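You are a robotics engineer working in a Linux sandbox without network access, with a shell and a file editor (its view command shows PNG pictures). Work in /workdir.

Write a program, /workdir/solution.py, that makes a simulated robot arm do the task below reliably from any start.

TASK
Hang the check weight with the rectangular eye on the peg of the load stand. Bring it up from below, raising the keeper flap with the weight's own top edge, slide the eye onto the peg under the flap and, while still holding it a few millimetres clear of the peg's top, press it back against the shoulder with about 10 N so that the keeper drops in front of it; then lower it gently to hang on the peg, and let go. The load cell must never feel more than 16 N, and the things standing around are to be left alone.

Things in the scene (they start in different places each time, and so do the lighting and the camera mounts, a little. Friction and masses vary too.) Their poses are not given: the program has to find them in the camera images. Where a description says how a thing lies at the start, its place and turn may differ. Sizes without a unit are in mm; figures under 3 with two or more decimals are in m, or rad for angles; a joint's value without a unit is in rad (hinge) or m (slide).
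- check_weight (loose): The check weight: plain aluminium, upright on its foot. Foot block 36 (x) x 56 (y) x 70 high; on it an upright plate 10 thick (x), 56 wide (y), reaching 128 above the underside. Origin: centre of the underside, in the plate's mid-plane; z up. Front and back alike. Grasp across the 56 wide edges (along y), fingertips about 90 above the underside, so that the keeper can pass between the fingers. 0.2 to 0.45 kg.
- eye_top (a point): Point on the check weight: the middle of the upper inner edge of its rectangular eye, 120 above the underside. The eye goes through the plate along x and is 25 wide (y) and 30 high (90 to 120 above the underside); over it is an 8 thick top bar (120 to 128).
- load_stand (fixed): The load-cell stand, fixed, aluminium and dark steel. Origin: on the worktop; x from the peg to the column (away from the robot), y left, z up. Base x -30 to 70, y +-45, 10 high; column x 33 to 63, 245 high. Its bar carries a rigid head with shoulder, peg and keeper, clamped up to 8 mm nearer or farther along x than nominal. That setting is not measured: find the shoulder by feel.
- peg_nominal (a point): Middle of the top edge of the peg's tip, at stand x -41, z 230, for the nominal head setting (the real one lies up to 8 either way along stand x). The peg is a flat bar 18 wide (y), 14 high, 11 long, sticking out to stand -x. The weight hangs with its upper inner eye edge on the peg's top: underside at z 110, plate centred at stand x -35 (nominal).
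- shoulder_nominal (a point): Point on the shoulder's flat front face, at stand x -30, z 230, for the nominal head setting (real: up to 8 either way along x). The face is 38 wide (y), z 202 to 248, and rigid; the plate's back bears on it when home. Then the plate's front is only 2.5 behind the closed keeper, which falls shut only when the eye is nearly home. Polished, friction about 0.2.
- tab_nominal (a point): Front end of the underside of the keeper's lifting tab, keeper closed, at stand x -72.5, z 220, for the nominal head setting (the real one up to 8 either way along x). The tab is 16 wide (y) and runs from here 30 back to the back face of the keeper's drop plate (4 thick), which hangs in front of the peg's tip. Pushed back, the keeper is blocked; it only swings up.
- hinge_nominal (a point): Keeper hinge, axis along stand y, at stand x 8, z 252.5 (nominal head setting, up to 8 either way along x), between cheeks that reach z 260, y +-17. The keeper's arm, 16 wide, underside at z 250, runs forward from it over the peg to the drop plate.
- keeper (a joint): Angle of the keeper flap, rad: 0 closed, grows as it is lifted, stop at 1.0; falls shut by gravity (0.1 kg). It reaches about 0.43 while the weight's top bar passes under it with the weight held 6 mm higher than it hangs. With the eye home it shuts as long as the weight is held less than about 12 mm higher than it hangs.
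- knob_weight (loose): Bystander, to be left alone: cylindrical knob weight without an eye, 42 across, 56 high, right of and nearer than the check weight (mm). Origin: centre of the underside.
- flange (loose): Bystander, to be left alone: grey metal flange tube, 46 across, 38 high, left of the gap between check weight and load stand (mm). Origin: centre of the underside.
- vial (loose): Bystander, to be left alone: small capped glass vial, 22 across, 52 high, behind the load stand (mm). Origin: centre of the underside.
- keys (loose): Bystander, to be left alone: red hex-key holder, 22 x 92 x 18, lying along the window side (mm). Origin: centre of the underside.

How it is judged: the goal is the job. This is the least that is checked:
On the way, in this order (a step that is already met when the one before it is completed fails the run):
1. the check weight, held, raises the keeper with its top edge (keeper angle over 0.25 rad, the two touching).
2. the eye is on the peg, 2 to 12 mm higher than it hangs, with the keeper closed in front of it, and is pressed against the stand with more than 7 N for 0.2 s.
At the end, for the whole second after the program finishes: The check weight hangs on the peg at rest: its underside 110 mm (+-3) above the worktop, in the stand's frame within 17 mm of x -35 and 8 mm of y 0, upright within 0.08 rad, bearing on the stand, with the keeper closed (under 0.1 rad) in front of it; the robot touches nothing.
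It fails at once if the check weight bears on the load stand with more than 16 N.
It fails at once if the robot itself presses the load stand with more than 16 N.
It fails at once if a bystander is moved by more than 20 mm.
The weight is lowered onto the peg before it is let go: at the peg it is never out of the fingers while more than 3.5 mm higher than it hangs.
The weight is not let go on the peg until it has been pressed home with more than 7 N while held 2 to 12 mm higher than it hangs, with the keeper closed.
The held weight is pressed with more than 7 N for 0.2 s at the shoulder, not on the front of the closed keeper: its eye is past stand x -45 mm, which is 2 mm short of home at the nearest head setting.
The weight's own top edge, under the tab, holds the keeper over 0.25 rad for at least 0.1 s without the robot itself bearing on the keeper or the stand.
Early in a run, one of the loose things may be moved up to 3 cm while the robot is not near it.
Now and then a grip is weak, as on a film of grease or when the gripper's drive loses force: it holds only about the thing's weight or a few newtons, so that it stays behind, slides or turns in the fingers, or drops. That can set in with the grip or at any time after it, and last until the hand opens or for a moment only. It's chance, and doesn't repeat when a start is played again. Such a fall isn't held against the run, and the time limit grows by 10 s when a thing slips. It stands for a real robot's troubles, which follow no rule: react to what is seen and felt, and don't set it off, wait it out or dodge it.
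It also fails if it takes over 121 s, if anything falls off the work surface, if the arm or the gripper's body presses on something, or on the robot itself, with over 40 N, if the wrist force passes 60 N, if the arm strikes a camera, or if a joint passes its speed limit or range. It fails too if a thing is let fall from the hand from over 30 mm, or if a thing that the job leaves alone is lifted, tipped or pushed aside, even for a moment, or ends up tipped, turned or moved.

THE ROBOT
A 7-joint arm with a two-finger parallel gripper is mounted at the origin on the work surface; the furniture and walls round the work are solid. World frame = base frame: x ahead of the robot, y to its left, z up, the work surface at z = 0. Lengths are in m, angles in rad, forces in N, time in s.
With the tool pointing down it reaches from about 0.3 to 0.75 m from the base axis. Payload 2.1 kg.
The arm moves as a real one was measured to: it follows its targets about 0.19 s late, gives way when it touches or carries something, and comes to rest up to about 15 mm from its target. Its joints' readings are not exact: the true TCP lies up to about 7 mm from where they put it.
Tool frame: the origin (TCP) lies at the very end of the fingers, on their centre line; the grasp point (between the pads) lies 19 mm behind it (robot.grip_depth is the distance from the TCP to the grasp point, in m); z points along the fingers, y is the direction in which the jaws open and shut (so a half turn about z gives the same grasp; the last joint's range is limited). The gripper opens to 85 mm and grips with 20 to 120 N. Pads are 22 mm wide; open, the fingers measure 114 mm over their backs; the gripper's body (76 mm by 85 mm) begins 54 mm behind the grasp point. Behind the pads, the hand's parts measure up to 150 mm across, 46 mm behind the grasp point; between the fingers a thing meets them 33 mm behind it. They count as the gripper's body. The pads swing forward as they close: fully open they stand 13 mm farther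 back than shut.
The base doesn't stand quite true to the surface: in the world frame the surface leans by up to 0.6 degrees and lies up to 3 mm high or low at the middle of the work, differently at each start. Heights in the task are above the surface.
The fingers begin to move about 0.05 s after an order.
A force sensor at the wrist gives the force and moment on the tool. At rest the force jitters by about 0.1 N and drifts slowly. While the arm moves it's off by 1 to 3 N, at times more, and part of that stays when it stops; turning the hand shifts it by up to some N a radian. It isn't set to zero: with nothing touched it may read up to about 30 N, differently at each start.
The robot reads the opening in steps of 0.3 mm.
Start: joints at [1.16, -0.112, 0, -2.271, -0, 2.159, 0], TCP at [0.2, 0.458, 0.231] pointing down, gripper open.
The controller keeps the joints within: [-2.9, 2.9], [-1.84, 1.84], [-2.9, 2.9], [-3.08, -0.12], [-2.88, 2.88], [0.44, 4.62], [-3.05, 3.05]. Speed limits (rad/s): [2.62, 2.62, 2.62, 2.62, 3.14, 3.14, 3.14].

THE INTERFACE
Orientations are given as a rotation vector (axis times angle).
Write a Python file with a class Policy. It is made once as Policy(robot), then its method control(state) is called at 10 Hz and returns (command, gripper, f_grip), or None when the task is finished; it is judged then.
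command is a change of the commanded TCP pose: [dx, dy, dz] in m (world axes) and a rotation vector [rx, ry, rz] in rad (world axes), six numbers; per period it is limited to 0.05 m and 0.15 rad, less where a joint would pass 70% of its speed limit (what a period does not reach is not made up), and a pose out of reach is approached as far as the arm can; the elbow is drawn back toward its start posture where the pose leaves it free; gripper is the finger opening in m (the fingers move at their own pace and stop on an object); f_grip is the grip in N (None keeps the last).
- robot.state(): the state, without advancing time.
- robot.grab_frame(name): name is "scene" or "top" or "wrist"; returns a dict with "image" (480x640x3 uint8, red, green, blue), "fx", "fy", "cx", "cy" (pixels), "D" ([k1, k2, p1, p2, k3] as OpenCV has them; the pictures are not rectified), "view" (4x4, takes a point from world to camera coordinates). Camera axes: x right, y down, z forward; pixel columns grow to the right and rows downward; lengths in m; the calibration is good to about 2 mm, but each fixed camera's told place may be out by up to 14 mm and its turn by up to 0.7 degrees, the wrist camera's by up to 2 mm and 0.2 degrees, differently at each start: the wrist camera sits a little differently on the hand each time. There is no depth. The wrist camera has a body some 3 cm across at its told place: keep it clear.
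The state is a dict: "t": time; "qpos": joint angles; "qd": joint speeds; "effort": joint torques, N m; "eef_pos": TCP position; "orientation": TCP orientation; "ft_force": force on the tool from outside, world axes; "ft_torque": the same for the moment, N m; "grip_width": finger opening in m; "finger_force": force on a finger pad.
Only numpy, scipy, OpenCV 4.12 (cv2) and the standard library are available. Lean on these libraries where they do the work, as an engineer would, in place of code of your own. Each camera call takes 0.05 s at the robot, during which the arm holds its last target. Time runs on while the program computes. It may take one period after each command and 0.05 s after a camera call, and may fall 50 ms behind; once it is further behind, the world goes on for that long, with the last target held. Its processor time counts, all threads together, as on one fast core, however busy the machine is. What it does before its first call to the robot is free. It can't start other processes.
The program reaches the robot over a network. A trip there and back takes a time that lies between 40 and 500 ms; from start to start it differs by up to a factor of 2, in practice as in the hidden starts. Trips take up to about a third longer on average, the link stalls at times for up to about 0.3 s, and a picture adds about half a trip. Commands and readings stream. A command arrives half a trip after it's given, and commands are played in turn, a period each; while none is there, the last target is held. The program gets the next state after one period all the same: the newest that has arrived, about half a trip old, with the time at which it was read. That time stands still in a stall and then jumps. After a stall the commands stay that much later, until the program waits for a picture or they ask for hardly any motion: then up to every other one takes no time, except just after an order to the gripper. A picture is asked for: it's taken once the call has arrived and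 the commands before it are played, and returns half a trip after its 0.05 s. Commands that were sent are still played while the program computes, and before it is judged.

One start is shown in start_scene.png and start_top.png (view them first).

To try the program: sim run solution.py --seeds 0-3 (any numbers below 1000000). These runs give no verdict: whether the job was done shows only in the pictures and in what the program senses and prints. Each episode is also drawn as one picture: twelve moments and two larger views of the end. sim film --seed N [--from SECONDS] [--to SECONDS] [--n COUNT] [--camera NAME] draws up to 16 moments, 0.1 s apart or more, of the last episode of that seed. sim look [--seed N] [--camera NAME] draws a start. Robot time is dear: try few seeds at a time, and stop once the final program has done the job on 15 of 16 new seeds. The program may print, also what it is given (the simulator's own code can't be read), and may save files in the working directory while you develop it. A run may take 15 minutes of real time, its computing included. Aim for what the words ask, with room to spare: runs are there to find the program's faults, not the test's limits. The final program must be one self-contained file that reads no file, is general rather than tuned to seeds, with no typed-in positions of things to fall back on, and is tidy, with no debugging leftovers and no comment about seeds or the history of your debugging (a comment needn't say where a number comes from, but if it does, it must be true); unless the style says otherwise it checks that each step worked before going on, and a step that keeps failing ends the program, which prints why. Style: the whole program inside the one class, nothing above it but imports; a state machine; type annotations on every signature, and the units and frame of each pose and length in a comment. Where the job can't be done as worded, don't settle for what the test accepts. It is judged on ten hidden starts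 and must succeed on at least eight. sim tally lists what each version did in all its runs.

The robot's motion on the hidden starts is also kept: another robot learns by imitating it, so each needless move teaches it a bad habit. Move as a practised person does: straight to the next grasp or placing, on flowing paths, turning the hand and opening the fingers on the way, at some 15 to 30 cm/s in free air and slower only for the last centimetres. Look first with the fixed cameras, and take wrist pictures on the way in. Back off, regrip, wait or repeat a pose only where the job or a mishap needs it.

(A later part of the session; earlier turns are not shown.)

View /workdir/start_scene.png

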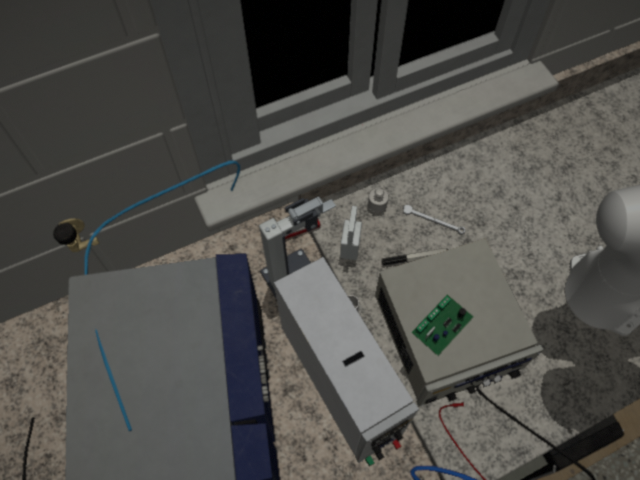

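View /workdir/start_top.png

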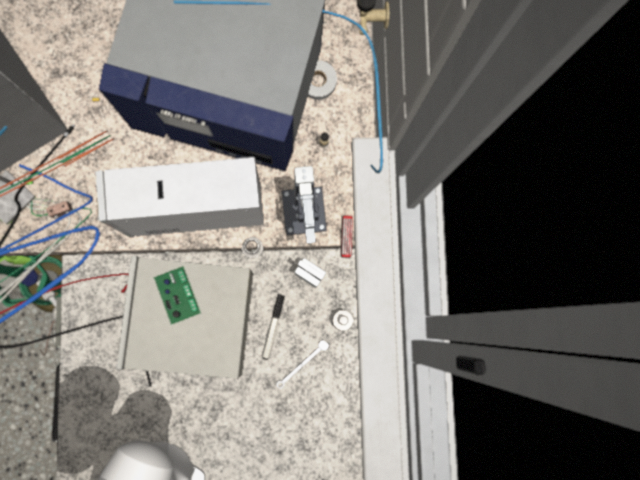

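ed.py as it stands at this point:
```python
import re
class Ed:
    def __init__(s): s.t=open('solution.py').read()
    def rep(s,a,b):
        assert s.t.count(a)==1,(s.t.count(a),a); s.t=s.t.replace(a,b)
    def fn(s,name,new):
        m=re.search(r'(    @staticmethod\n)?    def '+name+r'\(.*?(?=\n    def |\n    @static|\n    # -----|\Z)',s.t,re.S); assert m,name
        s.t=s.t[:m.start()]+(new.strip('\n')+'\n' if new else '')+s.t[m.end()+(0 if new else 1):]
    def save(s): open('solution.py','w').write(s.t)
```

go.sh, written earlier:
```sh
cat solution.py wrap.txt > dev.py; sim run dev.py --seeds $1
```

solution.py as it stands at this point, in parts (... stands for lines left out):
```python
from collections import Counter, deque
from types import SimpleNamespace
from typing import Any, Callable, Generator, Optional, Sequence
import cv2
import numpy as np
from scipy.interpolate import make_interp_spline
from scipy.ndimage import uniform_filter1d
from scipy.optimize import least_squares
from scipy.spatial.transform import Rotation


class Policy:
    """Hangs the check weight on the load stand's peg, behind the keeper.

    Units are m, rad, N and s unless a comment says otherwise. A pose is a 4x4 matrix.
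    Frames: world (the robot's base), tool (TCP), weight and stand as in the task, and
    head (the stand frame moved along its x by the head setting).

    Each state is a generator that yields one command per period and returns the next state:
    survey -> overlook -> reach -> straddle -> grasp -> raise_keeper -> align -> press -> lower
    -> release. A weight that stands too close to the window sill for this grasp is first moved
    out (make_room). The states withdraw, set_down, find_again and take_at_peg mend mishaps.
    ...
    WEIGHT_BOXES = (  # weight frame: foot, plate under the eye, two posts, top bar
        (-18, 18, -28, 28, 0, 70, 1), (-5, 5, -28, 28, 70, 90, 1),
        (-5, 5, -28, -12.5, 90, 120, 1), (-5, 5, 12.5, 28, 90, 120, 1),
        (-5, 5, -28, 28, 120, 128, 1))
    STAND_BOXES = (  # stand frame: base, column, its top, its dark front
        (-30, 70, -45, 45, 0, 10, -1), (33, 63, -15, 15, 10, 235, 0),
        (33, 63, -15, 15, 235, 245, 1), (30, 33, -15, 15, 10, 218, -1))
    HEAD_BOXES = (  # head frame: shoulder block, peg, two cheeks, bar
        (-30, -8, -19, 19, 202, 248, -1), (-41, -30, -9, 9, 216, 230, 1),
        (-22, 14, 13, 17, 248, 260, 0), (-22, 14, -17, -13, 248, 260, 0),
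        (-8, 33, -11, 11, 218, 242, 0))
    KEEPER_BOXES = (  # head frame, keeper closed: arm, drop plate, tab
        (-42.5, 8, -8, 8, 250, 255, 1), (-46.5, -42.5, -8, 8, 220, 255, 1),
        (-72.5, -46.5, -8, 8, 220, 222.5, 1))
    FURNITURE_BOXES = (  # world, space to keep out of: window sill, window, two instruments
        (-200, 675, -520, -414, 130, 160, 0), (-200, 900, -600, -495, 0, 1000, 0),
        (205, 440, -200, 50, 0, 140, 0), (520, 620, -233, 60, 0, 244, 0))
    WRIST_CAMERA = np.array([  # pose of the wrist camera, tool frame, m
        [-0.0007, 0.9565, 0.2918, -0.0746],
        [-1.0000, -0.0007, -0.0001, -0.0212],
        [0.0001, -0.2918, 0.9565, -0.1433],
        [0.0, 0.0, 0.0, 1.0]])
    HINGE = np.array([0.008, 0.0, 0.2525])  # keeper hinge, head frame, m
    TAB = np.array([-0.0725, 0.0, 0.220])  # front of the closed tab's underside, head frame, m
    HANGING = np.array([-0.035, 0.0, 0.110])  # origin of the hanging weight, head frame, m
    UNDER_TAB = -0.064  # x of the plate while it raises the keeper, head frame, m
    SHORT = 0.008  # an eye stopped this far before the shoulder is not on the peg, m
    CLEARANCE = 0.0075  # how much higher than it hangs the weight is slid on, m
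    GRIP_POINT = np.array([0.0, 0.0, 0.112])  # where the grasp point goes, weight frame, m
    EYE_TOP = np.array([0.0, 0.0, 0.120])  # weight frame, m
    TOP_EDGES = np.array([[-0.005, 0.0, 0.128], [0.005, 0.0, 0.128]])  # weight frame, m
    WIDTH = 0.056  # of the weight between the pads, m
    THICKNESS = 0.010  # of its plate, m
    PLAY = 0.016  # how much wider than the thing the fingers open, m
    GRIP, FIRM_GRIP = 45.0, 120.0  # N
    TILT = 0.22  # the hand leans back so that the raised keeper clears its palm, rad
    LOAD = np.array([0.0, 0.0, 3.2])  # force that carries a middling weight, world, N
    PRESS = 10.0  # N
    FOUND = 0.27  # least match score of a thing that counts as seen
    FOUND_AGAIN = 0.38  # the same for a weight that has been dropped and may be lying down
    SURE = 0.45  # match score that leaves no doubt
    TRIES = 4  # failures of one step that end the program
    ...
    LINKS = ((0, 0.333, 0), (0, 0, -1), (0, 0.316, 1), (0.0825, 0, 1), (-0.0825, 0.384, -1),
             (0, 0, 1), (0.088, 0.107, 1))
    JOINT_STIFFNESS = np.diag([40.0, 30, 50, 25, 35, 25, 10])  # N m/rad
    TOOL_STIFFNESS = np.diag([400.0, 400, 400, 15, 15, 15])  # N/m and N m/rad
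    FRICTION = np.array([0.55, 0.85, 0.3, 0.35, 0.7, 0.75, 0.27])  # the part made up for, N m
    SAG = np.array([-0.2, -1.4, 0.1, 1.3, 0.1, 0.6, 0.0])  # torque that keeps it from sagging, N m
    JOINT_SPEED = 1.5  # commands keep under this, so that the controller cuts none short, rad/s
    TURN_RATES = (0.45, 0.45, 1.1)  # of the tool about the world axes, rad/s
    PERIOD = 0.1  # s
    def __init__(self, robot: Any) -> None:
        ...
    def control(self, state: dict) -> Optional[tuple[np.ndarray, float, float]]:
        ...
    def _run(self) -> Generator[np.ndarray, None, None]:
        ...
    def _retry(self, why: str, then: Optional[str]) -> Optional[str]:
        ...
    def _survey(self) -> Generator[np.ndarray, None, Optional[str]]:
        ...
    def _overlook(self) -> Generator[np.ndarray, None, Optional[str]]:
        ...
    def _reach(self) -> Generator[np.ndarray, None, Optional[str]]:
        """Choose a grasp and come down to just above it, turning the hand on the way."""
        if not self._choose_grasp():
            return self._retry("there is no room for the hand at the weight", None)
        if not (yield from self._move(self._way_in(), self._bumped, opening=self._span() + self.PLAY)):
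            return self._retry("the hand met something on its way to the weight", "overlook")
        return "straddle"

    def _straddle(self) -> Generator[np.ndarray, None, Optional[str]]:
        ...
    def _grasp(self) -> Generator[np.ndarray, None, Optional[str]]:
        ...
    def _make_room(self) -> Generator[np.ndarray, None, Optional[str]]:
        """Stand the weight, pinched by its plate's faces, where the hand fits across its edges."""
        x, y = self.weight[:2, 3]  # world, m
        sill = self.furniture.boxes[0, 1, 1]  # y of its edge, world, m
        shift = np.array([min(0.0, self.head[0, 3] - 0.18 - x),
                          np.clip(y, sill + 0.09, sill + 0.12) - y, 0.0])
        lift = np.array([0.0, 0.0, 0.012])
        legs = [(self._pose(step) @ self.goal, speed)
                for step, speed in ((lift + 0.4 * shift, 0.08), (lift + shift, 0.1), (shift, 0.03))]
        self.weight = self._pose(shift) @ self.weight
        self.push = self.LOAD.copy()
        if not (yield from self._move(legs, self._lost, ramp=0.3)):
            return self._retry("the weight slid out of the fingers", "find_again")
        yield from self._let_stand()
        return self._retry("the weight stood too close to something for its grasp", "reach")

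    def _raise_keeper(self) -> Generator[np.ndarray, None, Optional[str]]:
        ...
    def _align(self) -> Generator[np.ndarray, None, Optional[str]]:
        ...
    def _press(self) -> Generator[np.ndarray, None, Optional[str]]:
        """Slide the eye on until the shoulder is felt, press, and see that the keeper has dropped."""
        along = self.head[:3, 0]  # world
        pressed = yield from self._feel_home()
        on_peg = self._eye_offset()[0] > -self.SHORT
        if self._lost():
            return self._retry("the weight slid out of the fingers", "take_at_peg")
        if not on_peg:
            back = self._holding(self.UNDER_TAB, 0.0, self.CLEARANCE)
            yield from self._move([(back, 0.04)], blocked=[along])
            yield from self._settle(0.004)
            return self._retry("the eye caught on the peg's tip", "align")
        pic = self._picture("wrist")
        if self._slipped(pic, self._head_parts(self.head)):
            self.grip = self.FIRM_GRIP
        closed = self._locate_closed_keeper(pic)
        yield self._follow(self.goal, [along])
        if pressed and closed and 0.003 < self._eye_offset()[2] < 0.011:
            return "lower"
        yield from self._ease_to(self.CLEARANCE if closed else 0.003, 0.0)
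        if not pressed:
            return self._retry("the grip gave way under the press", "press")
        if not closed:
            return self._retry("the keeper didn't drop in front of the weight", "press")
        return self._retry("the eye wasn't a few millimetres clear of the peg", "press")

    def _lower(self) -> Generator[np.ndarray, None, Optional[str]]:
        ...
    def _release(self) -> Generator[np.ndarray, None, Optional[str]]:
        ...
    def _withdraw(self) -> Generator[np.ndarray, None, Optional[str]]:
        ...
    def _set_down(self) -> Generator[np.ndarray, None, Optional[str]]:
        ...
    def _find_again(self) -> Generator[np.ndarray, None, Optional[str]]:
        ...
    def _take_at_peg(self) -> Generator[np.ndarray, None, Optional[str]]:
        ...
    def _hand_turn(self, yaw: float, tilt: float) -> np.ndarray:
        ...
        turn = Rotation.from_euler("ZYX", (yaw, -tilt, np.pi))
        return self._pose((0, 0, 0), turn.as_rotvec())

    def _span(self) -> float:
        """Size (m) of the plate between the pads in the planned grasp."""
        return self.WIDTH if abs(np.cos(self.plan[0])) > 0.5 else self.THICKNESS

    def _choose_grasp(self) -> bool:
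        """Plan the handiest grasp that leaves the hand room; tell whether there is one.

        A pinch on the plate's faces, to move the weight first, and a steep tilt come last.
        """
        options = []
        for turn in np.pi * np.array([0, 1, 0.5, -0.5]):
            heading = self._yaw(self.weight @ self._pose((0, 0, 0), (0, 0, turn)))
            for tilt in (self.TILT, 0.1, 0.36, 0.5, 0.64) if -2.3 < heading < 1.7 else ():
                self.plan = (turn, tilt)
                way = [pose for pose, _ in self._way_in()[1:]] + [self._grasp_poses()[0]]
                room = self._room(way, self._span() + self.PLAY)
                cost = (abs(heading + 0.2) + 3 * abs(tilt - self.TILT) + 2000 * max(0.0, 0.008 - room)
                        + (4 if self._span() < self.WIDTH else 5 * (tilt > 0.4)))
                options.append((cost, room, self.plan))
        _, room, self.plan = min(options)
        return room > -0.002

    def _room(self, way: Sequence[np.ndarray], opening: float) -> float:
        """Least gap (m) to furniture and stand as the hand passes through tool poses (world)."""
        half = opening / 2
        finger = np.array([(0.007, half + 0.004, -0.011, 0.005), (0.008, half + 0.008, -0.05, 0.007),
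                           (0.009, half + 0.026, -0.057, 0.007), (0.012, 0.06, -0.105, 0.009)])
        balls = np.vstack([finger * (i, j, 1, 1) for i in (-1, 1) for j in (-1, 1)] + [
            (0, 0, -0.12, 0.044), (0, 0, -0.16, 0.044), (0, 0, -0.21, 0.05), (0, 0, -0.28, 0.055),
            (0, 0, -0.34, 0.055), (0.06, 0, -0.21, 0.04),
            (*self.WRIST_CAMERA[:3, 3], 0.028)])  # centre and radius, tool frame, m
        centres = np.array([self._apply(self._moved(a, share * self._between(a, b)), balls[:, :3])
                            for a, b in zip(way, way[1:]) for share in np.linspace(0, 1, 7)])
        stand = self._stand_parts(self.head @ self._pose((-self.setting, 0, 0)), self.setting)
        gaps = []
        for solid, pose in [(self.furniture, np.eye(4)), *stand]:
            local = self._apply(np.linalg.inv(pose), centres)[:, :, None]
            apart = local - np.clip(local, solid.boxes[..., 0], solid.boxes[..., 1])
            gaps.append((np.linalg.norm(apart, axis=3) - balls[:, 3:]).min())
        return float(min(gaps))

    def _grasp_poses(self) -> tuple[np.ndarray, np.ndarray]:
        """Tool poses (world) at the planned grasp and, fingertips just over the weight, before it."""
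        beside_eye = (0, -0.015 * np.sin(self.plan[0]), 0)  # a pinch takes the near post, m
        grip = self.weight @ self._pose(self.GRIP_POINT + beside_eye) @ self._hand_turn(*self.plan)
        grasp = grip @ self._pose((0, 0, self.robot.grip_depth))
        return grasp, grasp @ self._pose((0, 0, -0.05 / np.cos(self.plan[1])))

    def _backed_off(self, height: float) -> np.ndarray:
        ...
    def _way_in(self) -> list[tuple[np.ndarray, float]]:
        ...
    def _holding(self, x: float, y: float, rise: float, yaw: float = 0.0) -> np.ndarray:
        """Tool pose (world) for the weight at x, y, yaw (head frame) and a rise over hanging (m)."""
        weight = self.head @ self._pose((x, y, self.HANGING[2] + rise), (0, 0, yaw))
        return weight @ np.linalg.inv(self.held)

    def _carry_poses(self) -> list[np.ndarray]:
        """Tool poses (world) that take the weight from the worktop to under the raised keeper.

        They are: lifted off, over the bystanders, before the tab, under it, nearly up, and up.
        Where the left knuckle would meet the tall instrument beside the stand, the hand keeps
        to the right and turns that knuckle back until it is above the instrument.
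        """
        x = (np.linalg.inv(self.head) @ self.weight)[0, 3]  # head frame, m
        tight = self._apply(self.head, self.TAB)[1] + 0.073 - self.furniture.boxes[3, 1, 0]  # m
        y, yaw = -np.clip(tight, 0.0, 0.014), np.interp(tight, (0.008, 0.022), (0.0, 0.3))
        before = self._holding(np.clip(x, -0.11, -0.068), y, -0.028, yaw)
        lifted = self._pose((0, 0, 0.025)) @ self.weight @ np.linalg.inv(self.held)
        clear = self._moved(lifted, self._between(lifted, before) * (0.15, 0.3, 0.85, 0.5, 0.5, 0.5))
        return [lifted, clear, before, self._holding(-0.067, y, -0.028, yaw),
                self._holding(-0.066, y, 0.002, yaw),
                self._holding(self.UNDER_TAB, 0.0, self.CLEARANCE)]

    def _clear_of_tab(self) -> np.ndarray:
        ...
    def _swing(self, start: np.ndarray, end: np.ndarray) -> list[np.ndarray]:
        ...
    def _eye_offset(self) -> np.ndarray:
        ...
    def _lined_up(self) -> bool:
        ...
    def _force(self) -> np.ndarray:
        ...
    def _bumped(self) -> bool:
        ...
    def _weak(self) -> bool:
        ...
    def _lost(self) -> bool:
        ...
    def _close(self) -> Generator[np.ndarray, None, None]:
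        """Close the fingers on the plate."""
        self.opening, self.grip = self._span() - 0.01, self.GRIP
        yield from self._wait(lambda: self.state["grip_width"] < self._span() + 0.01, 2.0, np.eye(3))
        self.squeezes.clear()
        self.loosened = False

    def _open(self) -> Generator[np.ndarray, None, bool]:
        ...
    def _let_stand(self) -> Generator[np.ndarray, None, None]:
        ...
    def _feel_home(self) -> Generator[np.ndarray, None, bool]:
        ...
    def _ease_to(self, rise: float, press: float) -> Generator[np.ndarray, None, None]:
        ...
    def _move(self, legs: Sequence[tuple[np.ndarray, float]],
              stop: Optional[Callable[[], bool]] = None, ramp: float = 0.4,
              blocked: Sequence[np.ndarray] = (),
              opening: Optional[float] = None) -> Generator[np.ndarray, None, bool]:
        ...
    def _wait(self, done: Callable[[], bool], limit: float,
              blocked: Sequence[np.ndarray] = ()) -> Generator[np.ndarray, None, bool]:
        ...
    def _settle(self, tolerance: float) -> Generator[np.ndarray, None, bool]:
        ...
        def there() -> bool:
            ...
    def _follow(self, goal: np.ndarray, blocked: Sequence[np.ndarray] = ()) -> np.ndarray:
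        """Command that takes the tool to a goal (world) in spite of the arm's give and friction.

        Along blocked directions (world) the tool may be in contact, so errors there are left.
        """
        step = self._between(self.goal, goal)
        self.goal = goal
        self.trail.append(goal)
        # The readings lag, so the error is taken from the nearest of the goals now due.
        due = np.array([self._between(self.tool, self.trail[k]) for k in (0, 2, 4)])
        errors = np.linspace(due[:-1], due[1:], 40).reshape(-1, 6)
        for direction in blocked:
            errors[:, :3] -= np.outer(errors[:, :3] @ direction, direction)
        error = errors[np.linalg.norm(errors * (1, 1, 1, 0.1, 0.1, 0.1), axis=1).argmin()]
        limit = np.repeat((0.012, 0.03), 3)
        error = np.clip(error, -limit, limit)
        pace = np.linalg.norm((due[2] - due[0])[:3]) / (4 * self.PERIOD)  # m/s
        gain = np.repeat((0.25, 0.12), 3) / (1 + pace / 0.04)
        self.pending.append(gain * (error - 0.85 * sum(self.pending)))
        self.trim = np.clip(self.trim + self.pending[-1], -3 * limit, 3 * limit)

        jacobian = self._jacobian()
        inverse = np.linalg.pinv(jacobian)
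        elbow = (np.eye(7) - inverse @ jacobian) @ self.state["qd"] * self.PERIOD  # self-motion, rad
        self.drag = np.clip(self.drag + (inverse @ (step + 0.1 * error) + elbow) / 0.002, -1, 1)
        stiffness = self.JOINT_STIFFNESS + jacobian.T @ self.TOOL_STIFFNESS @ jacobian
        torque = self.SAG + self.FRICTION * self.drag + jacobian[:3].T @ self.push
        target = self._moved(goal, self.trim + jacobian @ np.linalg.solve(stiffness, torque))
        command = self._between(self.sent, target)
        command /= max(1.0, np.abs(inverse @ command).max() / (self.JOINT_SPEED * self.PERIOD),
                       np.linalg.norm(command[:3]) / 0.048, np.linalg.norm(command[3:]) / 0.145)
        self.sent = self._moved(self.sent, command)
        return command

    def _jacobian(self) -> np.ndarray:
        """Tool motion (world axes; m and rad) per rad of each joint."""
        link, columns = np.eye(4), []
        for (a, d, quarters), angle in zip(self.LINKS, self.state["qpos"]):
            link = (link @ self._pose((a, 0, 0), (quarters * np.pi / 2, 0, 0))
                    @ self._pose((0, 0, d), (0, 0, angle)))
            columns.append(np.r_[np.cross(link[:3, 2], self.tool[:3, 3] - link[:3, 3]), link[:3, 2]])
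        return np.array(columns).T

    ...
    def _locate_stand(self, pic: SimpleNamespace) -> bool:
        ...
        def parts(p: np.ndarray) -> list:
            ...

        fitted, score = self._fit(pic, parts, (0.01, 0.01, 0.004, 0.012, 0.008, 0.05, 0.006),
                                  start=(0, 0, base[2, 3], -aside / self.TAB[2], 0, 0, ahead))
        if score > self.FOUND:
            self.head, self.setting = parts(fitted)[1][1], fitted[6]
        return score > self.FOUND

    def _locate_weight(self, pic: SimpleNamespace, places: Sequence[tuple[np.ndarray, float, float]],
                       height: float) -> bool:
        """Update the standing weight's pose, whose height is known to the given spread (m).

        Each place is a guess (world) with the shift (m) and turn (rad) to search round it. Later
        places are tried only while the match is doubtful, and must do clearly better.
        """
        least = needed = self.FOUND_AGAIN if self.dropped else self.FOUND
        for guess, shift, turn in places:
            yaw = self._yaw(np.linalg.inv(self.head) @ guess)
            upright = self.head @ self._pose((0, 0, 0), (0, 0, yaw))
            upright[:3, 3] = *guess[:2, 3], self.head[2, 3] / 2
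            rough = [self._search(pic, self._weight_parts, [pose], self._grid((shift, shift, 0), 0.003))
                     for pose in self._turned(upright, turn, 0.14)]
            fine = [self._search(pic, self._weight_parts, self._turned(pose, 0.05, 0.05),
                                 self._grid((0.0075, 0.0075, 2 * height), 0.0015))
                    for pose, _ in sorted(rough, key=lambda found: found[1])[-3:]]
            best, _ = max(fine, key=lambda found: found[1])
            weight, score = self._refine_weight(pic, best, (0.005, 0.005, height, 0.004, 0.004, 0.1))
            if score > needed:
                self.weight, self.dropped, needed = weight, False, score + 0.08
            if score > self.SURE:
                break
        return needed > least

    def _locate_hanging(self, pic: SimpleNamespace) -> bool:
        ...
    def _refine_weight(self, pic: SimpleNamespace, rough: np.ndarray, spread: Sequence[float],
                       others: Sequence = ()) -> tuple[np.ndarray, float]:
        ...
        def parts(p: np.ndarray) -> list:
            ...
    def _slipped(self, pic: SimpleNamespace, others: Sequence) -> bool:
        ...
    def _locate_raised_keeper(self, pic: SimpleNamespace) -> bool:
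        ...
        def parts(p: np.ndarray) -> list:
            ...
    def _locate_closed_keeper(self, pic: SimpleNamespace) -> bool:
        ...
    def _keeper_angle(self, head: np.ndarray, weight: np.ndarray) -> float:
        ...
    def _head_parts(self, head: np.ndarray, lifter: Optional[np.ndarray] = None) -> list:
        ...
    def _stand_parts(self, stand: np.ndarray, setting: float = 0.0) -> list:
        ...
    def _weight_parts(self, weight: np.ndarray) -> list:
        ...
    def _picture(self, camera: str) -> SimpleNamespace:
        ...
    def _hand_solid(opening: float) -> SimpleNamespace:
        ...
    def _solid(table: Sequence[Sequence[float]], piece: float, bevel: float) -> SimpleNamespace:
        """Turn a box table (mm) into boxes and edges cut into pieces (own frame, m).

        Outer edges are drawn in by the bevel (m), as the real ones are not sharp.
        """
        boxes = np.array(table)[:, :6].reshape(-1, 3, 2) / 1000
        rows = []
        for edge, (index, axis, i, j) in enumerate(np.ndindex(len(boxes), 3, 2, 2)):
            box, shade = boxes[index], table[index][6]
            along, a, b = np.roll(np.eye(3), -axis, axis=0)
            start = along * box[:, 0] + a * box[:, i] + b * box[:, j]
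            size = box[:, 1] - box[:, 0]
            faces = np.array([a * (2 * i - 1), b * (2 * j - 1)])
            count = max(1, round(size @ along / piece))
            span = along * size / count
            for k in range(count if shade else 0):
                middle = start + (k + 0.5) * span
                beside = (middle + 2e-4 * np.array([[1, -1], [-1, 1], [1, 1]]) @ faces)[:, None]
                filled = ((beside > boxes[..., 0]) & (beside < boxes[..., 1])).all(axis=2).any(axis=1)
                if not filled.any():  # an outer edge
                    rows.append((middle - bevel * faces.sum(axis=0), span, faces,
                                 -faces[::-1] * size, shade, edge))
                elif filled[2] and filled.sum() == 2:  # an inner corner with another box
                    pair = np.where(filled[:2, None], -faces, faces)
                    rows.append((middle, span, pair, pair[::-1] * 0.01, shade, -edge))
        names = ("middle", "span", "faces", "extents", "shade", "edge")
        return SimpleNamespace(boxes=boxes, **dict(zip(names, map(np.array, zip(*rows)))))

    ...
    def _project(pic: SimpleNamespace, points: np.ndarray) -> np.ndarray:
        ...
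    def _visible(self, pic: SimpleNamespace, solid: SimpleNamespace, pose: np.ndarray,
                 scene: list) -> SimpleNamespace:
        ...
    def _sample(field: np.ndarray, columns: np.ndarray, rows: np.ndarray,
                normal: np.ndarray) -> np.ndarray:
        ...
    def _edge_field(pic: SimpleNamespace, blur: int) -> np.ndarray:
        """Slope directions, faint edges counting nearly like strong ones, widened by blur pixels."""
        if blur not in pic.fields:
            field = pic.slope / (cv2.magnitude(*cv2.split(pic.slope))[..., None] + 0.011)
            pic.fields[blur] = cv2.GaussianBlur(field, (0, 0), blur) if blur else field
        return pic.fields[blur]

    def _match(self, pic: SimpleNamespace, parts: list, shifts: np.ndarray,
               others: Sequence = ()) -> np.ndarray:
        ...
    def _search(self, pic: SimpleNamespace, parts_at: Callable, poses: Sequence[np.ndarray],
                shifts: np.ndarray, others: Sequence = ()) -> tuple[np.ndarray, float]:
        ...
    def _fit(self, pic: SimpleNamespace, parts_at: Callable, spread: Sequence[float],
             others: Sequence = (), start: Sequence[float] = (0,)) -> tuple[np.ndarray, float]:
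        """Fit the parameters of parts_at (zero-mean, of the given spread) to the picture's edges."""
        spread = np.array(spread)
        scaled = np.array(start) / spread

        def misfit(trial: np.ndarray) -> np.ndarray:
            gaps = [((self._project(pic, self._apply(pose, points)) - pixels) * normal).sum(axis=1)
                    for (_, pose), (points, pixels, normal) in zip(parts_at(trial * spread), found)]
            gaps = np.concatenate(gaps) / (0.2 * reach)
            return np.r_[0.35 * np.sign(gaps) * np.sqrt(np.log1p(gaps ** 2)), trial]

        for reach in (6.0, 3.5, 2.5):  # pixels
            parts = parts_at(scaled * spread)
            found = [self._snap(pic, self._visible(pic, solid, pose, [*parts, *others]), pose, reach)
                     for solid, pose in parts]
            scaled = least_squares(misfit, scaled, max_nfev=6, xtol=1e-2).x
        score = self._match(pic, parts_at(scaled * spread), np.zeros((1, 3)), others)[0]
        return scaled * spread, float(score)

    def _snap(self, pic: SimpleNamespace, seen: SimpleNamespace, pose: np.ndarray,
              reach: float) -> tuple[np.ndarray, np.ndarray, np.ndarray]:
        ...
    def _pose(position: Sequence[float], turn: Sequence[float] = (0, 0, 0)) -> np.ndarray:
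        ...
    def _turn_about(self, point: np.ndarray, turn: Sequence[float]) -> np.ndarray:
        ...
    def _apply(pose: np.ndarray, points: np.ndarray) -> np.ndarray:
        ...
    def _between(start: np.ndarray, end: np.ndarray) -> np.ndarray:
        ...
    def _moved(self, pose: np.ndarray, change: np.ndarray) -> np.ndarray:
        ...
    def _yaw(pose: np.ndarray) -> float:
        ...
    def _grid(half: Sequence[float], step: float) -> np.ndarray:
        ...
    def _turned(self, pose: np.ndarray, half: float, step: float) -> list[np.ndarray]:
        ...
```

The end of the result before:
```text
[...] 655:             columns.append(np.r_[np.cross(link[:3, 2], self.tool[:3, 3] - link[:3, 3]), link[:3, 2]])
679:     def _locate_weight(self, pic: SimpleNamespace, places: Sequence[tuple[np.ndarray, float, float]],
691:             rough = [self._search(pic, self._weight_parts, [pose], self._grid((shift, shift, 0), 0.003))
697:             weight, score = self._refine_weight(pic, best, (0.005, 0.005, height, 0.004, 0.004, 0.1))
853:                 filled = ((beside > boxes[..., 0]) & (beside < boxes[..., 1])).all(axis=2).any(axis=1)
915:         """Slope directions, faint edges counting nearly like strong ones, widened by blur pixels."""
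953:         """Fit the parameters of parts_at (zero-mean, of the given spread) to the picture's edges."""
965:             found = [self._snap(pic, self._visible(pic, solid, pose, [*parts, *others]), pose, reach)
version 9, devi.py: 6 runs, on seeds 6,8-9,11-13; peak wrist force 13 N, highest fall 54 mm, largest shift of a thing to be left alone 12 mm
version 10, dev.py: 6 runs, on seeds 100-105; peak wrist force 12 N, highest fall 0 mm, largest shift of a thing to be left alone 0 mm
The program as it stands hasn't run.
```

```bash
cd /workdir && cat > e12.py <<'EOF'
from ed import *
e=Ed()
e.rep('''        if not (yield from self._move(self._way_in(), self._bumped, opening=self._span() + self.PLAY)):
''','''        opening = self._span() + self.PLAY  # m
        if not (yield from self._move(self._way_in(), self._bumped, opening=opening)):
''')
e.rep("Slide the eye on until the shoulder is felt, press, and see that the keeper has dropped.","Slide the eye on until the shoulder is felt, press, and see that the keeper is shut.")
e.rep('''                cost = (abs(heading + 0.2) + 3 * abs(tilt - self.TILT) + 2000 * max(0.0, 0.008 - room)
                        + (4 if self._span() < self.WIDTH else 5 * (tilt > 0.4)))''',
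'''                awkward = 4 if self._span() < self.WIDTH else 5 * (tilt > 0.4)
                cramped = 2000 * max(0.0, 0.008 - room)
                cost = abs(heading + 0.2) + 3 * abs(tilt - self.TILT) + awkward + cramped''')
e.rep('''        finger = np.array([(0.007, half + 0.004, -0.011, 0.005), (0.008, half + 0.008, -0.05, 0.007),
                           (0.009, half + 0.026, -0.057, 0.007), (0.012, 0.06, -0.105, 0.009)])''',
'''        finger = np.array([  # balls round one edge of a finger: centre and radius, tool frame, m
            (0.007, half + 0.004, -0.011, 0.005), (0.008, half + 0.008, -0.05, 0.007),
            (0.009, half + 0.026, -0.057, 0.007), (0.012, 0.06, -0.105, 0.009)])''')
e.rep("Tool poses (world) at the planned grasp and, fingertips just over the weight, before it.","Tool poses (world) at the planned grasp and before it, just over the weight.")
e.rep("Tool pose (world) for the weight at x, y, yaw (head frame) and a rise over hanging (m).","Tool pose (world) for the weight at x, y, a rise over hanging (m) and yaw, head frame.")
e.rep('''        clear = self._moved(lifted, self._between(lifted, before) * (0.15, 0.3, 0.85, 0.5, 0.5, 0.5))
''','''        shares = (0.15, 0.3, 0.85, 0.5, 0.5, 0.5)  # of the shift and the turn: height comes first
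        clear = self._moved(lifted, self._between(lifted, before) * shares)
''')
e.rep('''        yield from self._wait(lambda: self.state["grip_width"] < self._span() + 0.01, 2.0, np.eye(3))
''','''        near = self._span() + 0.01  # m
        yield from self._wait(lambda: self.state["grip_width"] < near, 2.0, np.eye(3))
''')
e.rep('''* self.PERIOD  # self-motion, rad''','''* self.PERIOD  # rad''')
e.rep('''            columns.append(np.r_[np.cross(link[:3, 2], self.tool[:3, 3] - link[:3, 3]), link[:3, 2]])
''','''            axis, origin = link[:3, 2], link[:3, 3]  # of the joint, world, m
            columns.append(np.r_[np.cross(axis, self.tool[:3, 3] - origin), axis])
''')
e.rep('''    def _locate_weight(self, pic: SimpleNamespace, places: Sequence[tuple[np.ndarray, float, float]],
                       height: float) -> bool:''','''    def _locate_weight(self, pic: SimpleNamespace,
                       places: Sequence[tuple[np.ndarray, float, float]], height: float) -> bool:''')
e.rep('''            rough = [self._search(pic, self._weight_parts, [pose], self._grid((shift, shift, 0), 0.003))
''','''            shifts = self._grid((shift, shift, 0), 0.003)
            rough = [self._search(pic, self._weight_parts, [pose], shifts)
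''')
e.rep('''            weight, score = self._refine_weight(pic, best, (0.005, 0.005, height, 0.004, 0.004, 0.1))
''','''            spread = (0.005, 0.005, height, 0.004, 0.004, 0.1)  # weight frame, m and rad
            weight, score = self._refine_weight(pic, best, spread)
''')
e.rep('''                filled = ((beside > boxes[..., 0]) & (beside < boxes[..., 1])).all(axis=2).any(axis=1)
''','''                within = (beside > boxes[..., 0]) & (beside < boxes[..., 1])
                filled = within.all(axis=2).any(axis=1)
''')
e.rep("Slope directions, faint edges counting nearly like strong ones, widened by blur pixels.","Slope directions, faint edges counting nearly in full, widened by blur pixels.")
e.rep("Fit the parameters of parts_at (zero-mean, of the given spread) to the picture's edges.","Fit the parameters of parts_at (zero-mean, of the given spread) to the edges seen.")
e.rep('''            found = [self._snap(pic, self._visible(pic, solid, pose, [*parts, *others]), pose, reach)
''','''            scene = [*parts, *others]
            found = [self._snap(pic, self._visible(pic, solid, pose, scene), pose, reach)
''')
e.rep('''    Units are m, rad, N and s unless a comment says otherwise. A pose is a 4x4 matrix.
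''','''    Units are m, rad, N and s, and poses (4x4 matrices) are in the world frame, unless a comment
    says otherwise.
''')
e.save()
EOF
python3 e12.py; awk 'length>100{print FNR": "$0}' solution.py
python3 - <<'EOF'
import ast
t=ast.parse(open('/workdir/solution.py').read());src=open('/workdir/solution.py').read()
print([type(n).__name__ for n in t.body])
for n in ast.walk(t):
    if isinstance(n,ast.FunctionDef):
        if n.returns is None or any(a.annotation is None and a.arg!='self' for a in n.args.args): print('unannotated',n.name)
        if src.count(n.name)<2: print('unused',n.name)
for n in t.body[-1].body:
    if isinstance(n,ast.Assign):
        for x in ast.walk(n.targets[0]):
            if isinstance(x,ast.Name) and 'self.'+x.id not in src: print('unused',x.id)
EOF
sim run solution.py --seeds 200-207
```

```text
['ImportFrom', 'ImportFrom', 'ImportFrom', 'Import', 'Import', 'ImportFrom', 'ImportFrom', 'ImportFrom', 'ImportFrom', 'ClassDef']
unused __init__
seed 200: ran (23.57 s, 0.35 s of it while the program computed)
  peaks (forces smoothed over 0.04 s; joint_speed as a share of its limit): {'wrist_N': 11.2, 'joint_speed': 0.2}
  printed:
    The weight hangs on the peg behind the keeper.
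seed 201: ran (38.64 s, 0.48 s of it while the program computed)
  peaks (forces smoothed over 0.04 s; joint_speed as a share of its limit): {'wrist_N': 10.58, 'joint_speed': 0.66}
  printed:
    Going to 'reach': the weight has been moved.
    Going to 'reach': the weight stood too close to something for its grasp.
    The weight hangs on the peg behind the keeper.
seed 202: ran (22.99 s, 0.44 s of it while the program computed)
  peaks (forces smoothed over 0.04 s; joint_speed as a share of its limit): {'wrist_N': 10.77, 'joint_speed': 0.21}
  printed:
    The weight hangs on the peg behind the keeper.
seed 203: ran (31.36 s, 0.41 s of it while the program computed)
  peaks (forces smoothed over 0.04 s; joint_speed as a share of its limit): {'wrist_N': 11.68, 'joint_speed': 0.47}
  printed:
    Going to 'set_down': the grip has lost its force.
    The weight hangs on the peg behind the keeper.
seed 204: ran (6.12 s, 0.33 s of it while the program computed)
  peaks (forces smoothed over 0.04 s; joint_speed as a share of its limit): {'wrist_N': 0.94, 'joint_speed': 0.19}
  printed:
    Stopping: there is no room for the hand at the weight.
seed 205: ran (26.09 s, 0.32 s of it while the program computed)
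  peaks (forces smoothed over 0.04 s; joint_speed as a share of its limit): {'wrist_N': 11.82, 'joint_speed': 0.46}
  printed:
    The weight hangs on the peg behind the keeper.
seed 206: ran (35.48 s, 0.36 s of it while the program computed)
  peaks (forces smoothed over 0.04 s; joint_speed as a share of its limit): {'wrist_N': 10.38, 'joint_speed': 0.49}
  printed:
    Going to 'reach': the weight stood too close to something for its grasp.
    Going to 'press': the grip gave way under the press.
    The weight hangs on the peg behind the keeper.
seed 207: ran (40.99 s, 0.38 s of it while the program computed)
  peaks (forces smoothed over 0.04 s; joint_speed as a share of its limit): {'wrist_N': 10.41, 'joint_speed': 0.5}
  printed:
    Going to 'reach': the weight stood too close to something for its grasp.
    Going to 'set_down': the grip has lost its force.
    The weight hangs on the peg behind the keeper.
seed 200 drawn, picture: /workdir/pics/film_51_200.png
seed 201 drawn, picture: /workdir/pics/film_51_201.png
seed 202 drawn, picture: /workdir/pics/film_51_202.png
seed 203 drawn, picture: /workdir/pics/film_51_203.png
seed 204 drawn, picture: /workdir/pics/film_51_204.png
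seed 205 drawn, picture: /workdir/pics/film_51_205.png
seed 206 drawn, picture: /workdir/pics/film_51_206.png
seed 207 drawn, picture: /workdir/pics/film_51_207.png
8 run
```

```bash
cd /workdir && sed -i 's/s.F\[min(2,len(s.F)-1)\]\[.weight.\]/(s.F[2]["weight"] if len(s.F)>2 else s.weight)/g' wrap.txt && sh go.sh 204
```

View /workdir/pics/film_51_204.png

```text
seed 204: ran (6.21 s, 0.42 s of it while the program computed)
  peaks (forces smoothed over 0.04 s; joint_speed as a share of its limit): {'wrist_N': 0.94, 'joint_speed': 0.19}
  printed:
    Stopping: there is no room for the hand at the weight.
    3408 head [ 587.9 -294.7    2.2] -0.09 set 6.6 W [ 449.7 -392.6    1.1] -0.3 plan 0.00 0.22 lean [ 3.2 16.1]
    survey@0.8 | overlook@4.1[0.65, 0.59] | reach@4.1
seed 204 drawn, picture: /workdir/pics/film_52_204.png
1 run
```

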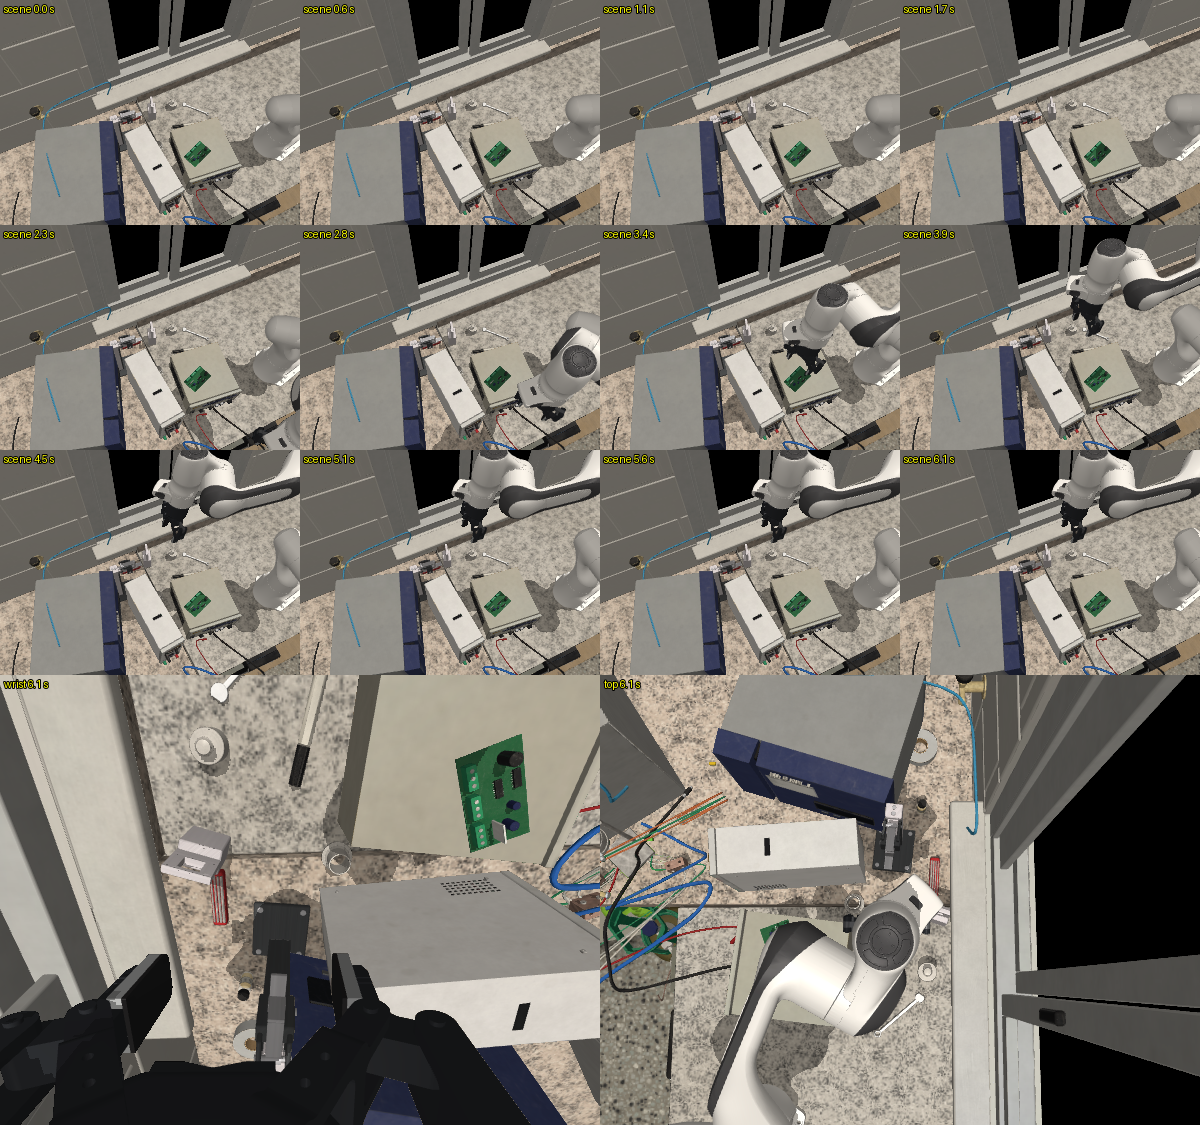

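```bash
cd /workdir && cat > room.py <<'EOF'
import pickle,numpy as np,sys
from types import SimpleNamespace as N
from solution import Policy
P=Policy(N(grip_depth=.019));L,F=pickle.load(open('data/r3408.pkl','rb'))
P.head=P._pose((.5879,-.2947,.002),(0,0,-.09));P.setting=.0066;P.goal=L[-1]['goal']
P.weight=P._pose((.4497,-.3926,.001),(0,0,-.3))
def detail(way,opening):
    half=opening/2
    finger = np.array([(0.007, half + 0.004, -0.011, 0.005), (0.008, half + 0.008, -0.05, 0.007),(0.009, half + 0.026, -0.057, 0.007), (0.012, 0.06, -0.105, 0.009)])
    balls = np.vstack([finger * (i, j, 1, 1) for i in (-1, 1) for j in (-1, 1)] + [(0, 0, -0.12, 0.044), (0, 0, -0.16, 0.044), (0, 0, -0.21, 0.05), (0, 0, -0.28, 0.055),(0, 0, -0.34, 0.055), (0.06, 0, -0.21, 0.04),(*P.WRIST_CAMERA[:3, 3], 0.028)])
    c=np.array([P._apply(P._moved(a, s * P._between(a, b)), balls[:, :3]) for a, b in zip(way, way[1:]) for s in np.linspace(0, 1, 7)])
    out=[]
    for k,(solid,pose) in enumerate([(P.furniture,np.eye(4)),*P._stand_parts(P.head@P._pose((-P.setting,0,0)),P.setting)]):
        l=P._apply(np.linalg.inv(pose),c)[:,:,None];g=np.linalg.norm(l-np.clip(l,solid.boxes[...,0],solid.boxes[...,1]),axis=3)-balls[:,3:]
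        for b in range(g.shape[2]):
            i=np.unravel_index(g[:,:,b].argmin(),g.shape[:2])
            if g[:,:,b].min()<.012: out.append(f"solid{k} box{b} step{i[0]} ball{np.round(balls[i[1]]*1e3)} {g[:,:,b].min()*1e3:.1f}")
    return out
if __name__=='__main__':
  for turn in (0,-np.pi/2):
    for tilt in (.1,.22,.36,.5,.64):
        P.plan=(turn,tilt);way=[p for p,_ in P._way_in()[1:]]+[P._grasp_poses()[0]]
        print(np.round(P.plan,2),round(P._room(way,P._span()+P.PLAY)*1e3,1),detail(way,P._span()+P.PLAY))
EOF
python3 room.py
python3 - <<'EOF'
import pickle,glob,numpy as np,os
for fn in sorted(glob.glob('/workdir/data/r*.pkl'),key=os.path.getmtime):
    L,F=pickle.load(open(fn,'rb'))
    if len(F)>3: print(fn[-8:],np.round(F[2]['head'][:2,3]*1e3),np.round(F[2]['weight'][:2,3]*1e3),np.round(F[3]['weight'][:2,3]*1e3),round(np.arctan2(F[3]['weight'][1,0],F[3]['weight'][0,0]),2))
EOF
```

```text
[0.  0.1] -7.0 ['solid0 box0 step11 ball[ -8.  44. -50.   7.] -7.0']
[0.   0.22] -7.0 ['solid0 box0 step11 ball[ -8.  44. -50.   7.] -7.0']
[0.   0.36] -7.0 ['solid0 box0 step11 ball[ -8.  44. -50.   7.] -7.0']
[0.  0.5] -7.0 ['solid0 box0 step11 ball[ -8.  44. -50.   7.] -7.0']
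[0.   0.64] -7.0 ['solid0 box0 step10 ball[ -8.  44. -50.   7.] -7.0']
[-1.57  0.1 ] -11.3 ['solid3 box2 step13 ball[ -75.  -21. -143.   28.] -11.3']
[-1.57  0.22] -16.6 ['solid3 box0 step8 ball[ -75.  -21. -143.   28.] 11.8', 'solid3 box1 step8 ball[ -75.  -21. -143.   28.] 7.8', 'solid3 box2 step12 ball[ -75.  -21. -143.   28.] -16.6']
[-1.57  0.36] -15.6 ['solid0 box3 step6 ball[ -75.  -21. -143.   28.] -0.6', 'solid2 box1 step11 ball[ -75.  -21. -143.   28.] 11.9', 'solid3 box1 step11 ball[ -75.  -21. -143.   28.] 6.9', 'solid3 box2 step11 ball[ -75.  -21. -143.   28.] -15.6']
[-1.57  0.5 ] -22.0 ['solid0 box3 step6 ball[ -75.  -21. -143.   28.] -22.0', 'solid2 box0 step5 ball[ -12.  -60. -105.    9.] 10.3', 'solid3 box0 step4 ball[ -12.  -60. -105.    9.] 0.6', 'solid3 box1 step4 ball[ -12.  -60. -105.    9.] -0.6', 'solid3 box2 step13 ball[   0.    0. -160.   44.] 2.1']
[-1.57  0.64] -28.0 ['solid0 box3 step4 ball[ -75.  -21. -143.   28.] -28.0', 'solid2 box0 step4 ball[ -12.  -60. -105.    9.] 3.6', 'solid2 box1 step6 ball[ -12.  -60. -105.    9.] -2.8', 'solid2 box2 step3 ball[ -12.  -60. -105.    9.] 9.6', 'solid3 box0 step4 ball[ -12.  -60. -105.    9.] -7.3', 'solid3 box1 step4 ball[ -12.  -60. -105.    9.] -9.0', 'solid3 box2 step12 ball[   0.    0. -160.   44.] -8.2']
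5506.pkl [ 578. -344.] [ 435. -299.] [ 438. -293.] -1.38
2822.pkl [ 590. -296.] [ 340. -361.] [ 315. -340.] -0.73
5993.pkl [ 588. -289.] [ 433. -384.] [ 429. -375.] 0.9
5121.pkl [ 598. -360.] [ 425. -294.] [ 429. -293.] -0.36
3799.pkl [ 611. -311.] [ 432. -389.] [ 431. -385.] 0.87
3305.pkl [ 606. -331.] [ 408. -362.] [ 408. -363.] 0.73
2662.pkl [ 593. -290.] [ 382. -303.] [ 380. -299.] 0.3
5264.pkl [ 601. -319.] [ 367. -364.] [ 362. -371.] -0.09
4420.pkl [ 593. -348.] [ 398. -358.] [ 399. -357.] -1.03
0015.pkl [ 597. -313.] [ 440. -335.] [ 436. -332.] 0.44
8180.pkl [ 598. -325.] [ 355. -324.] [ 357. -319.] -1.07
2311.pkl [ 586. -321.] [ 458. -321.] [ 456. -323.] 0.1
4795.pkl [ 555. -346.] [ 368. -310.] [ 370. -307.] -0.26
9169.pkl [ 568. -285.] [ 430. -338.] [ 427. -336.] 0.6
3150.pkl [ 613. -319.] [ 371. -315.] [ 372. -315.] 0.22
0902.pkl [ 549. -355.] [ 376. -339.] [ 377. -339.] 0.16
5483.pkl [ 600. -360.] [ 395. -305.] [ 398. -303.] -0.05
2158.pkl [ 603. -308.] [ 446. -305.] [ 455. -283.] 0.36
1049.pkl [ 595. -282.] [ 387. -337.] [ 379. -335.] 1.34
0594.pkl [ 602. -301.] [ 398. -370.] [ 373. -384.] -0.39
```

```bash
cd /workdir && cp solution.py sol_v11.py && cat > e13.py <<'EOF'
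from ed import *
e=Ed()
e.fn('_choose_grasp','''
    def _choose_grasp(self) -> bool:
        """Plan the handiest grasp that leaves the hand room; tell whether there is one.

        A pinch on the plate's faces, to move the weight first, and a steep tilt come last.
        """
        tilts = (self.TILT, 0.1, 0.36, 0.5, 0.64)  # rad
        plans = [*product((0.0, np.pi), tilts),
                 *product((np.pi / 2, -np.pi / 2), (*tilts, 0.0, -0.1, -0.22, -0.36))]
        options = []
        for turn, tilt in plans:
            heading = self._yaw(self.weight @ self._pose((0, 0, 0), (0, 0, turn)))
            if not -2.3 < heading < 1.8:
                continue
            self.plan = (turn, tilt)
            pinch = self._span() < self.WIDTH
            way = [pose for pose, _ in self._way_in()[1:]] + [self._grasp_poses()[0]]
            if pinch:
                way.append(self._pose(self._shift_to_room()) @ way[-1])
            room = self._room(way, self._span() + self.PLAY)
            awkward = 4 if pinch else 5 * (tilt > 0.4)
            cramped = 2000 * max(0.0, 0.008 - room)
            if room > -0.002:
                cost = abs(heading + 0.2) + 3 * abs(tilt - self.TILT) + awkward + cramped
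                options.append((cost, self.plan))
        if options:
            self.plan = min(options)[1]
        return bool(options)

    def _shift_to_room(self) -> np.ndarray:
        """Shift (world, m) that takes the standing weight well clear of the sill and the stand."""
        x, y = self.weight[:2, 3]  # world, m
        sill = self.furniture.boxes[0, 1, 1]  # y of its edge, world, m
        return np.array([min(0.0, self.head[0, 3] - 0.18 - x),
                         np.clip(y, sill + 0.09, sill + 0.12) - y, 0.0])
''')
e.rep('''        x, y = self.weight[:2, 3]  # world, m
        sill = self.furniture.boxes[0, 1, 1]  # y of its edge, world, m
        shift = np.array([min(0.0, self.head[0, 3] - 0.18 - x),
                          np.clip(y, sill + 0.09, sill + 0.12) - y, 0.0])
        lift = np.array([0.0, 0.0, 0.012])
''','''        shift, lift = self._shift_to_room(), np.array([0.0, 0.0, 0.012])  # world, m
''')
e.rep("from types import","from itertools import product\nfrom types import")
e.save()
EOF
python3 e13.py; cat > mc.py <<'EOF'
import numpy as np,time,collections
from types import SimpleNamespace as N
import solution,sol_v11
for M in (sol_v11,solution):
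  P=M.Policy(N(grip_depth=.019));r=np.random.default_rng(0);C=collections.Counter();t=time.time();bad=[]
  for i in range(500):
    P.head=P._pose((r.uniform(.545,.615),r.uniform(-.365,-.28),0),(0,0,r.uniform(-.2,.2)))
    w=np.array([r.uniform(.34,.46),r.uniform(-.395,-.29),0])
    if r.random()<.25: a=r.uniform(0,6.28);w[:2]+=.028*np.array([np.cos(a),np.sin(a)])
    if i==0: P.head=P._pose((.5879,-.2947,.002),(0,0,-.09));w=np.array((.4497,-.3926,.001))
    if np.linalg.norm(w-P.head[:3,3])<.115: continue
    P.weight=P._pose(w,(0,0,r.uniform(-1.57,1.57) if i else -.3))
    P.goal=P._pose(P.head[:3, 3] + (-0.185, 0.01, 0.36)) @ P._hand_turn(0.0, 0.17)
    ok=P._choose_grasp();way=[p for p,_ in P._way_in()[1:]]+[P._grasp_poses()[0]];room=P._room(way,P._span()+P.PLAY)
    if i==0: print(ok,P.plan,room)
    C[('pinch' if P._span()<.05 else 'direct',P.plan[1],'tight'*int(room<.004)) if ok else ('none',)]+=1
    if not ok or room<.004: bad.append((np.round(P.head[:2,3]*1e3),np.round(w[:2]*1e3),round(P._yaw(P.weight),2),ok))
  print(sorted(C.items()),(time.time()-t)/500)
for b in bad: print(b)
EOF
python3 mc.py
```

```text
False (np.float64(0.0), 0.22) -0.007
[(('direct', 0.1, ''), 22), (('direct', 0.1, 'tight'), 1), (('direct', 0.22, ''), 277), (('direct', 0.36, ''), 25), (('direct', 0.36, 'tight'), 1), (('direct', 0.5, ''), 1), (('direct', 0.64, ''), 17), (('direct', 0.64, 'tight'), 5), (('none',), 24), (('pinch', 0.1, ''), 4), (('pinch', 0.22, ''), 85), (('pinch', 0.22, 'tight'), 1), (('pinch', 0.36, ''), 5), (('pinch', 0.5, ''), 4), (('pinch', 0.5, 'tight'), 1), (('pinch', 0.64, ''), 4), (('pinch', 0.64, 'tight'), 3)] 0.024417748928070068
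True (-1.5707963267948966, 0.0) 0.00029503004700624433
[(('direct', 0.1, ''), 21), (('direct', 0.1, 'tight'), 1), (('direct', 0.22, ''), 277), (('direct', 0.36, ''), 25), (('direct', 0.36, 'tight'), 1), (('direct', 0.5, ''), 1), (('direct', 0.64, ''), 13), (('direct', 0.64, 'tight'), 3), (('none',), 16), (('pinch', -0.36, ''), 2), (('pinch', -0.22, ''), 3), (('pinch', -0.22, 'tight'), 1), (('pinch', -0.1, ''), 5), (('pinch', -0.1, 'tight'), 2), (('pinch', 0.0, ''), 5), (('pinch', 0.0, 'tight'), 2), (('pinch', 0.1, ''), 5), (('pinch', 0.22, ''), 81), (('pinch', 0.36, ''), 5), (('pinch', 0.5, ''), 4), (('pinch', 0.5, 'tight'), 1), (('pinch', 0.64, ''), 3), (('pinch', 0.64, 'tight'), 3)] 0.0429688515663147
(array([ 588., -295.]), array([ 450., -393.]), -0.3, True)
(array([ 603., -298.]), array([ 445., -389.]), -1.1, True)
(array([ 566., -308.]), array([ 434., -377.]), 1.34, True)
(array([ 595., -326.]), array([ 435., -385.]), -0.95, True)
(array([ 602., -314.]), array([ 450., -388.]), -0.37, True)
(array([ 568., -285.]), array([ 422., -411.]), 0.91, False)
(array([ 568., -344.]), array([ 395., -407.]), 1.13, False)
(array([ 591., -350.]), array([ 459., -393.]), -0.52, False)
(array([ 592., -300.]), array([ 443., -395.]), -0.62, False)
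(array([ 550., -307.]), array([ 420., -373.]), -0.55, True)
(array([ 566., -281.]), array([ 441., -378.]), 1.44, True)
(array([ 553., -333.]), array([ 442., -375.]), -1.54, True)
(array([ 604., -324.]), array([ 378., -401.]), 0.83, False)
(array([ 567., -325.]), array([ 403., -392.]), -0.91, False)
(array([ 562., -313.]), array([ 386., -394.]), -0.72, False)
(array([ 570., -349.]), array([ 363., -411.]), -0.94, False)
(array([ 560., -304.]), array([ 459., -393.]), -0.64, False)
(array([ 563., -289.]), array([ 423., -405.]), -1.17, False)
(array([ 602., -292.]), array([ 458., -380.]), -0.84, False)
(array([ 592., -313.]), array([ 436., -388.]), 0.99, True)
(array([ 610., -330.]), array([ 348., -390.]), -0.85, False)
(array([ 598., -336.]), array([ 394., -386.]), 1.07, True)
(array([ 546., -304.]), array([ 380., -395.]), 1.05, False)
(array([ 613., -340.]), array([ 447., -393.]), 0.99, True)
(array([ 612., -306.]), array([ 455., -384.]), -0.6, True)
(array([ 576., -337.]), array([ 398., -405.]), -0.66, False)
(array([ 565., -300.]), array([ 404., -395.]), 0.8, True)
(array([ 565., -288.]), array([ 454., -394.]), -0.19, False)
(array([ 557., -340.]), array([ 446., -379.]), -0.29, True)
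(array([ 583., -347.]), array([ 458., -392.]), 1.23, False)
```

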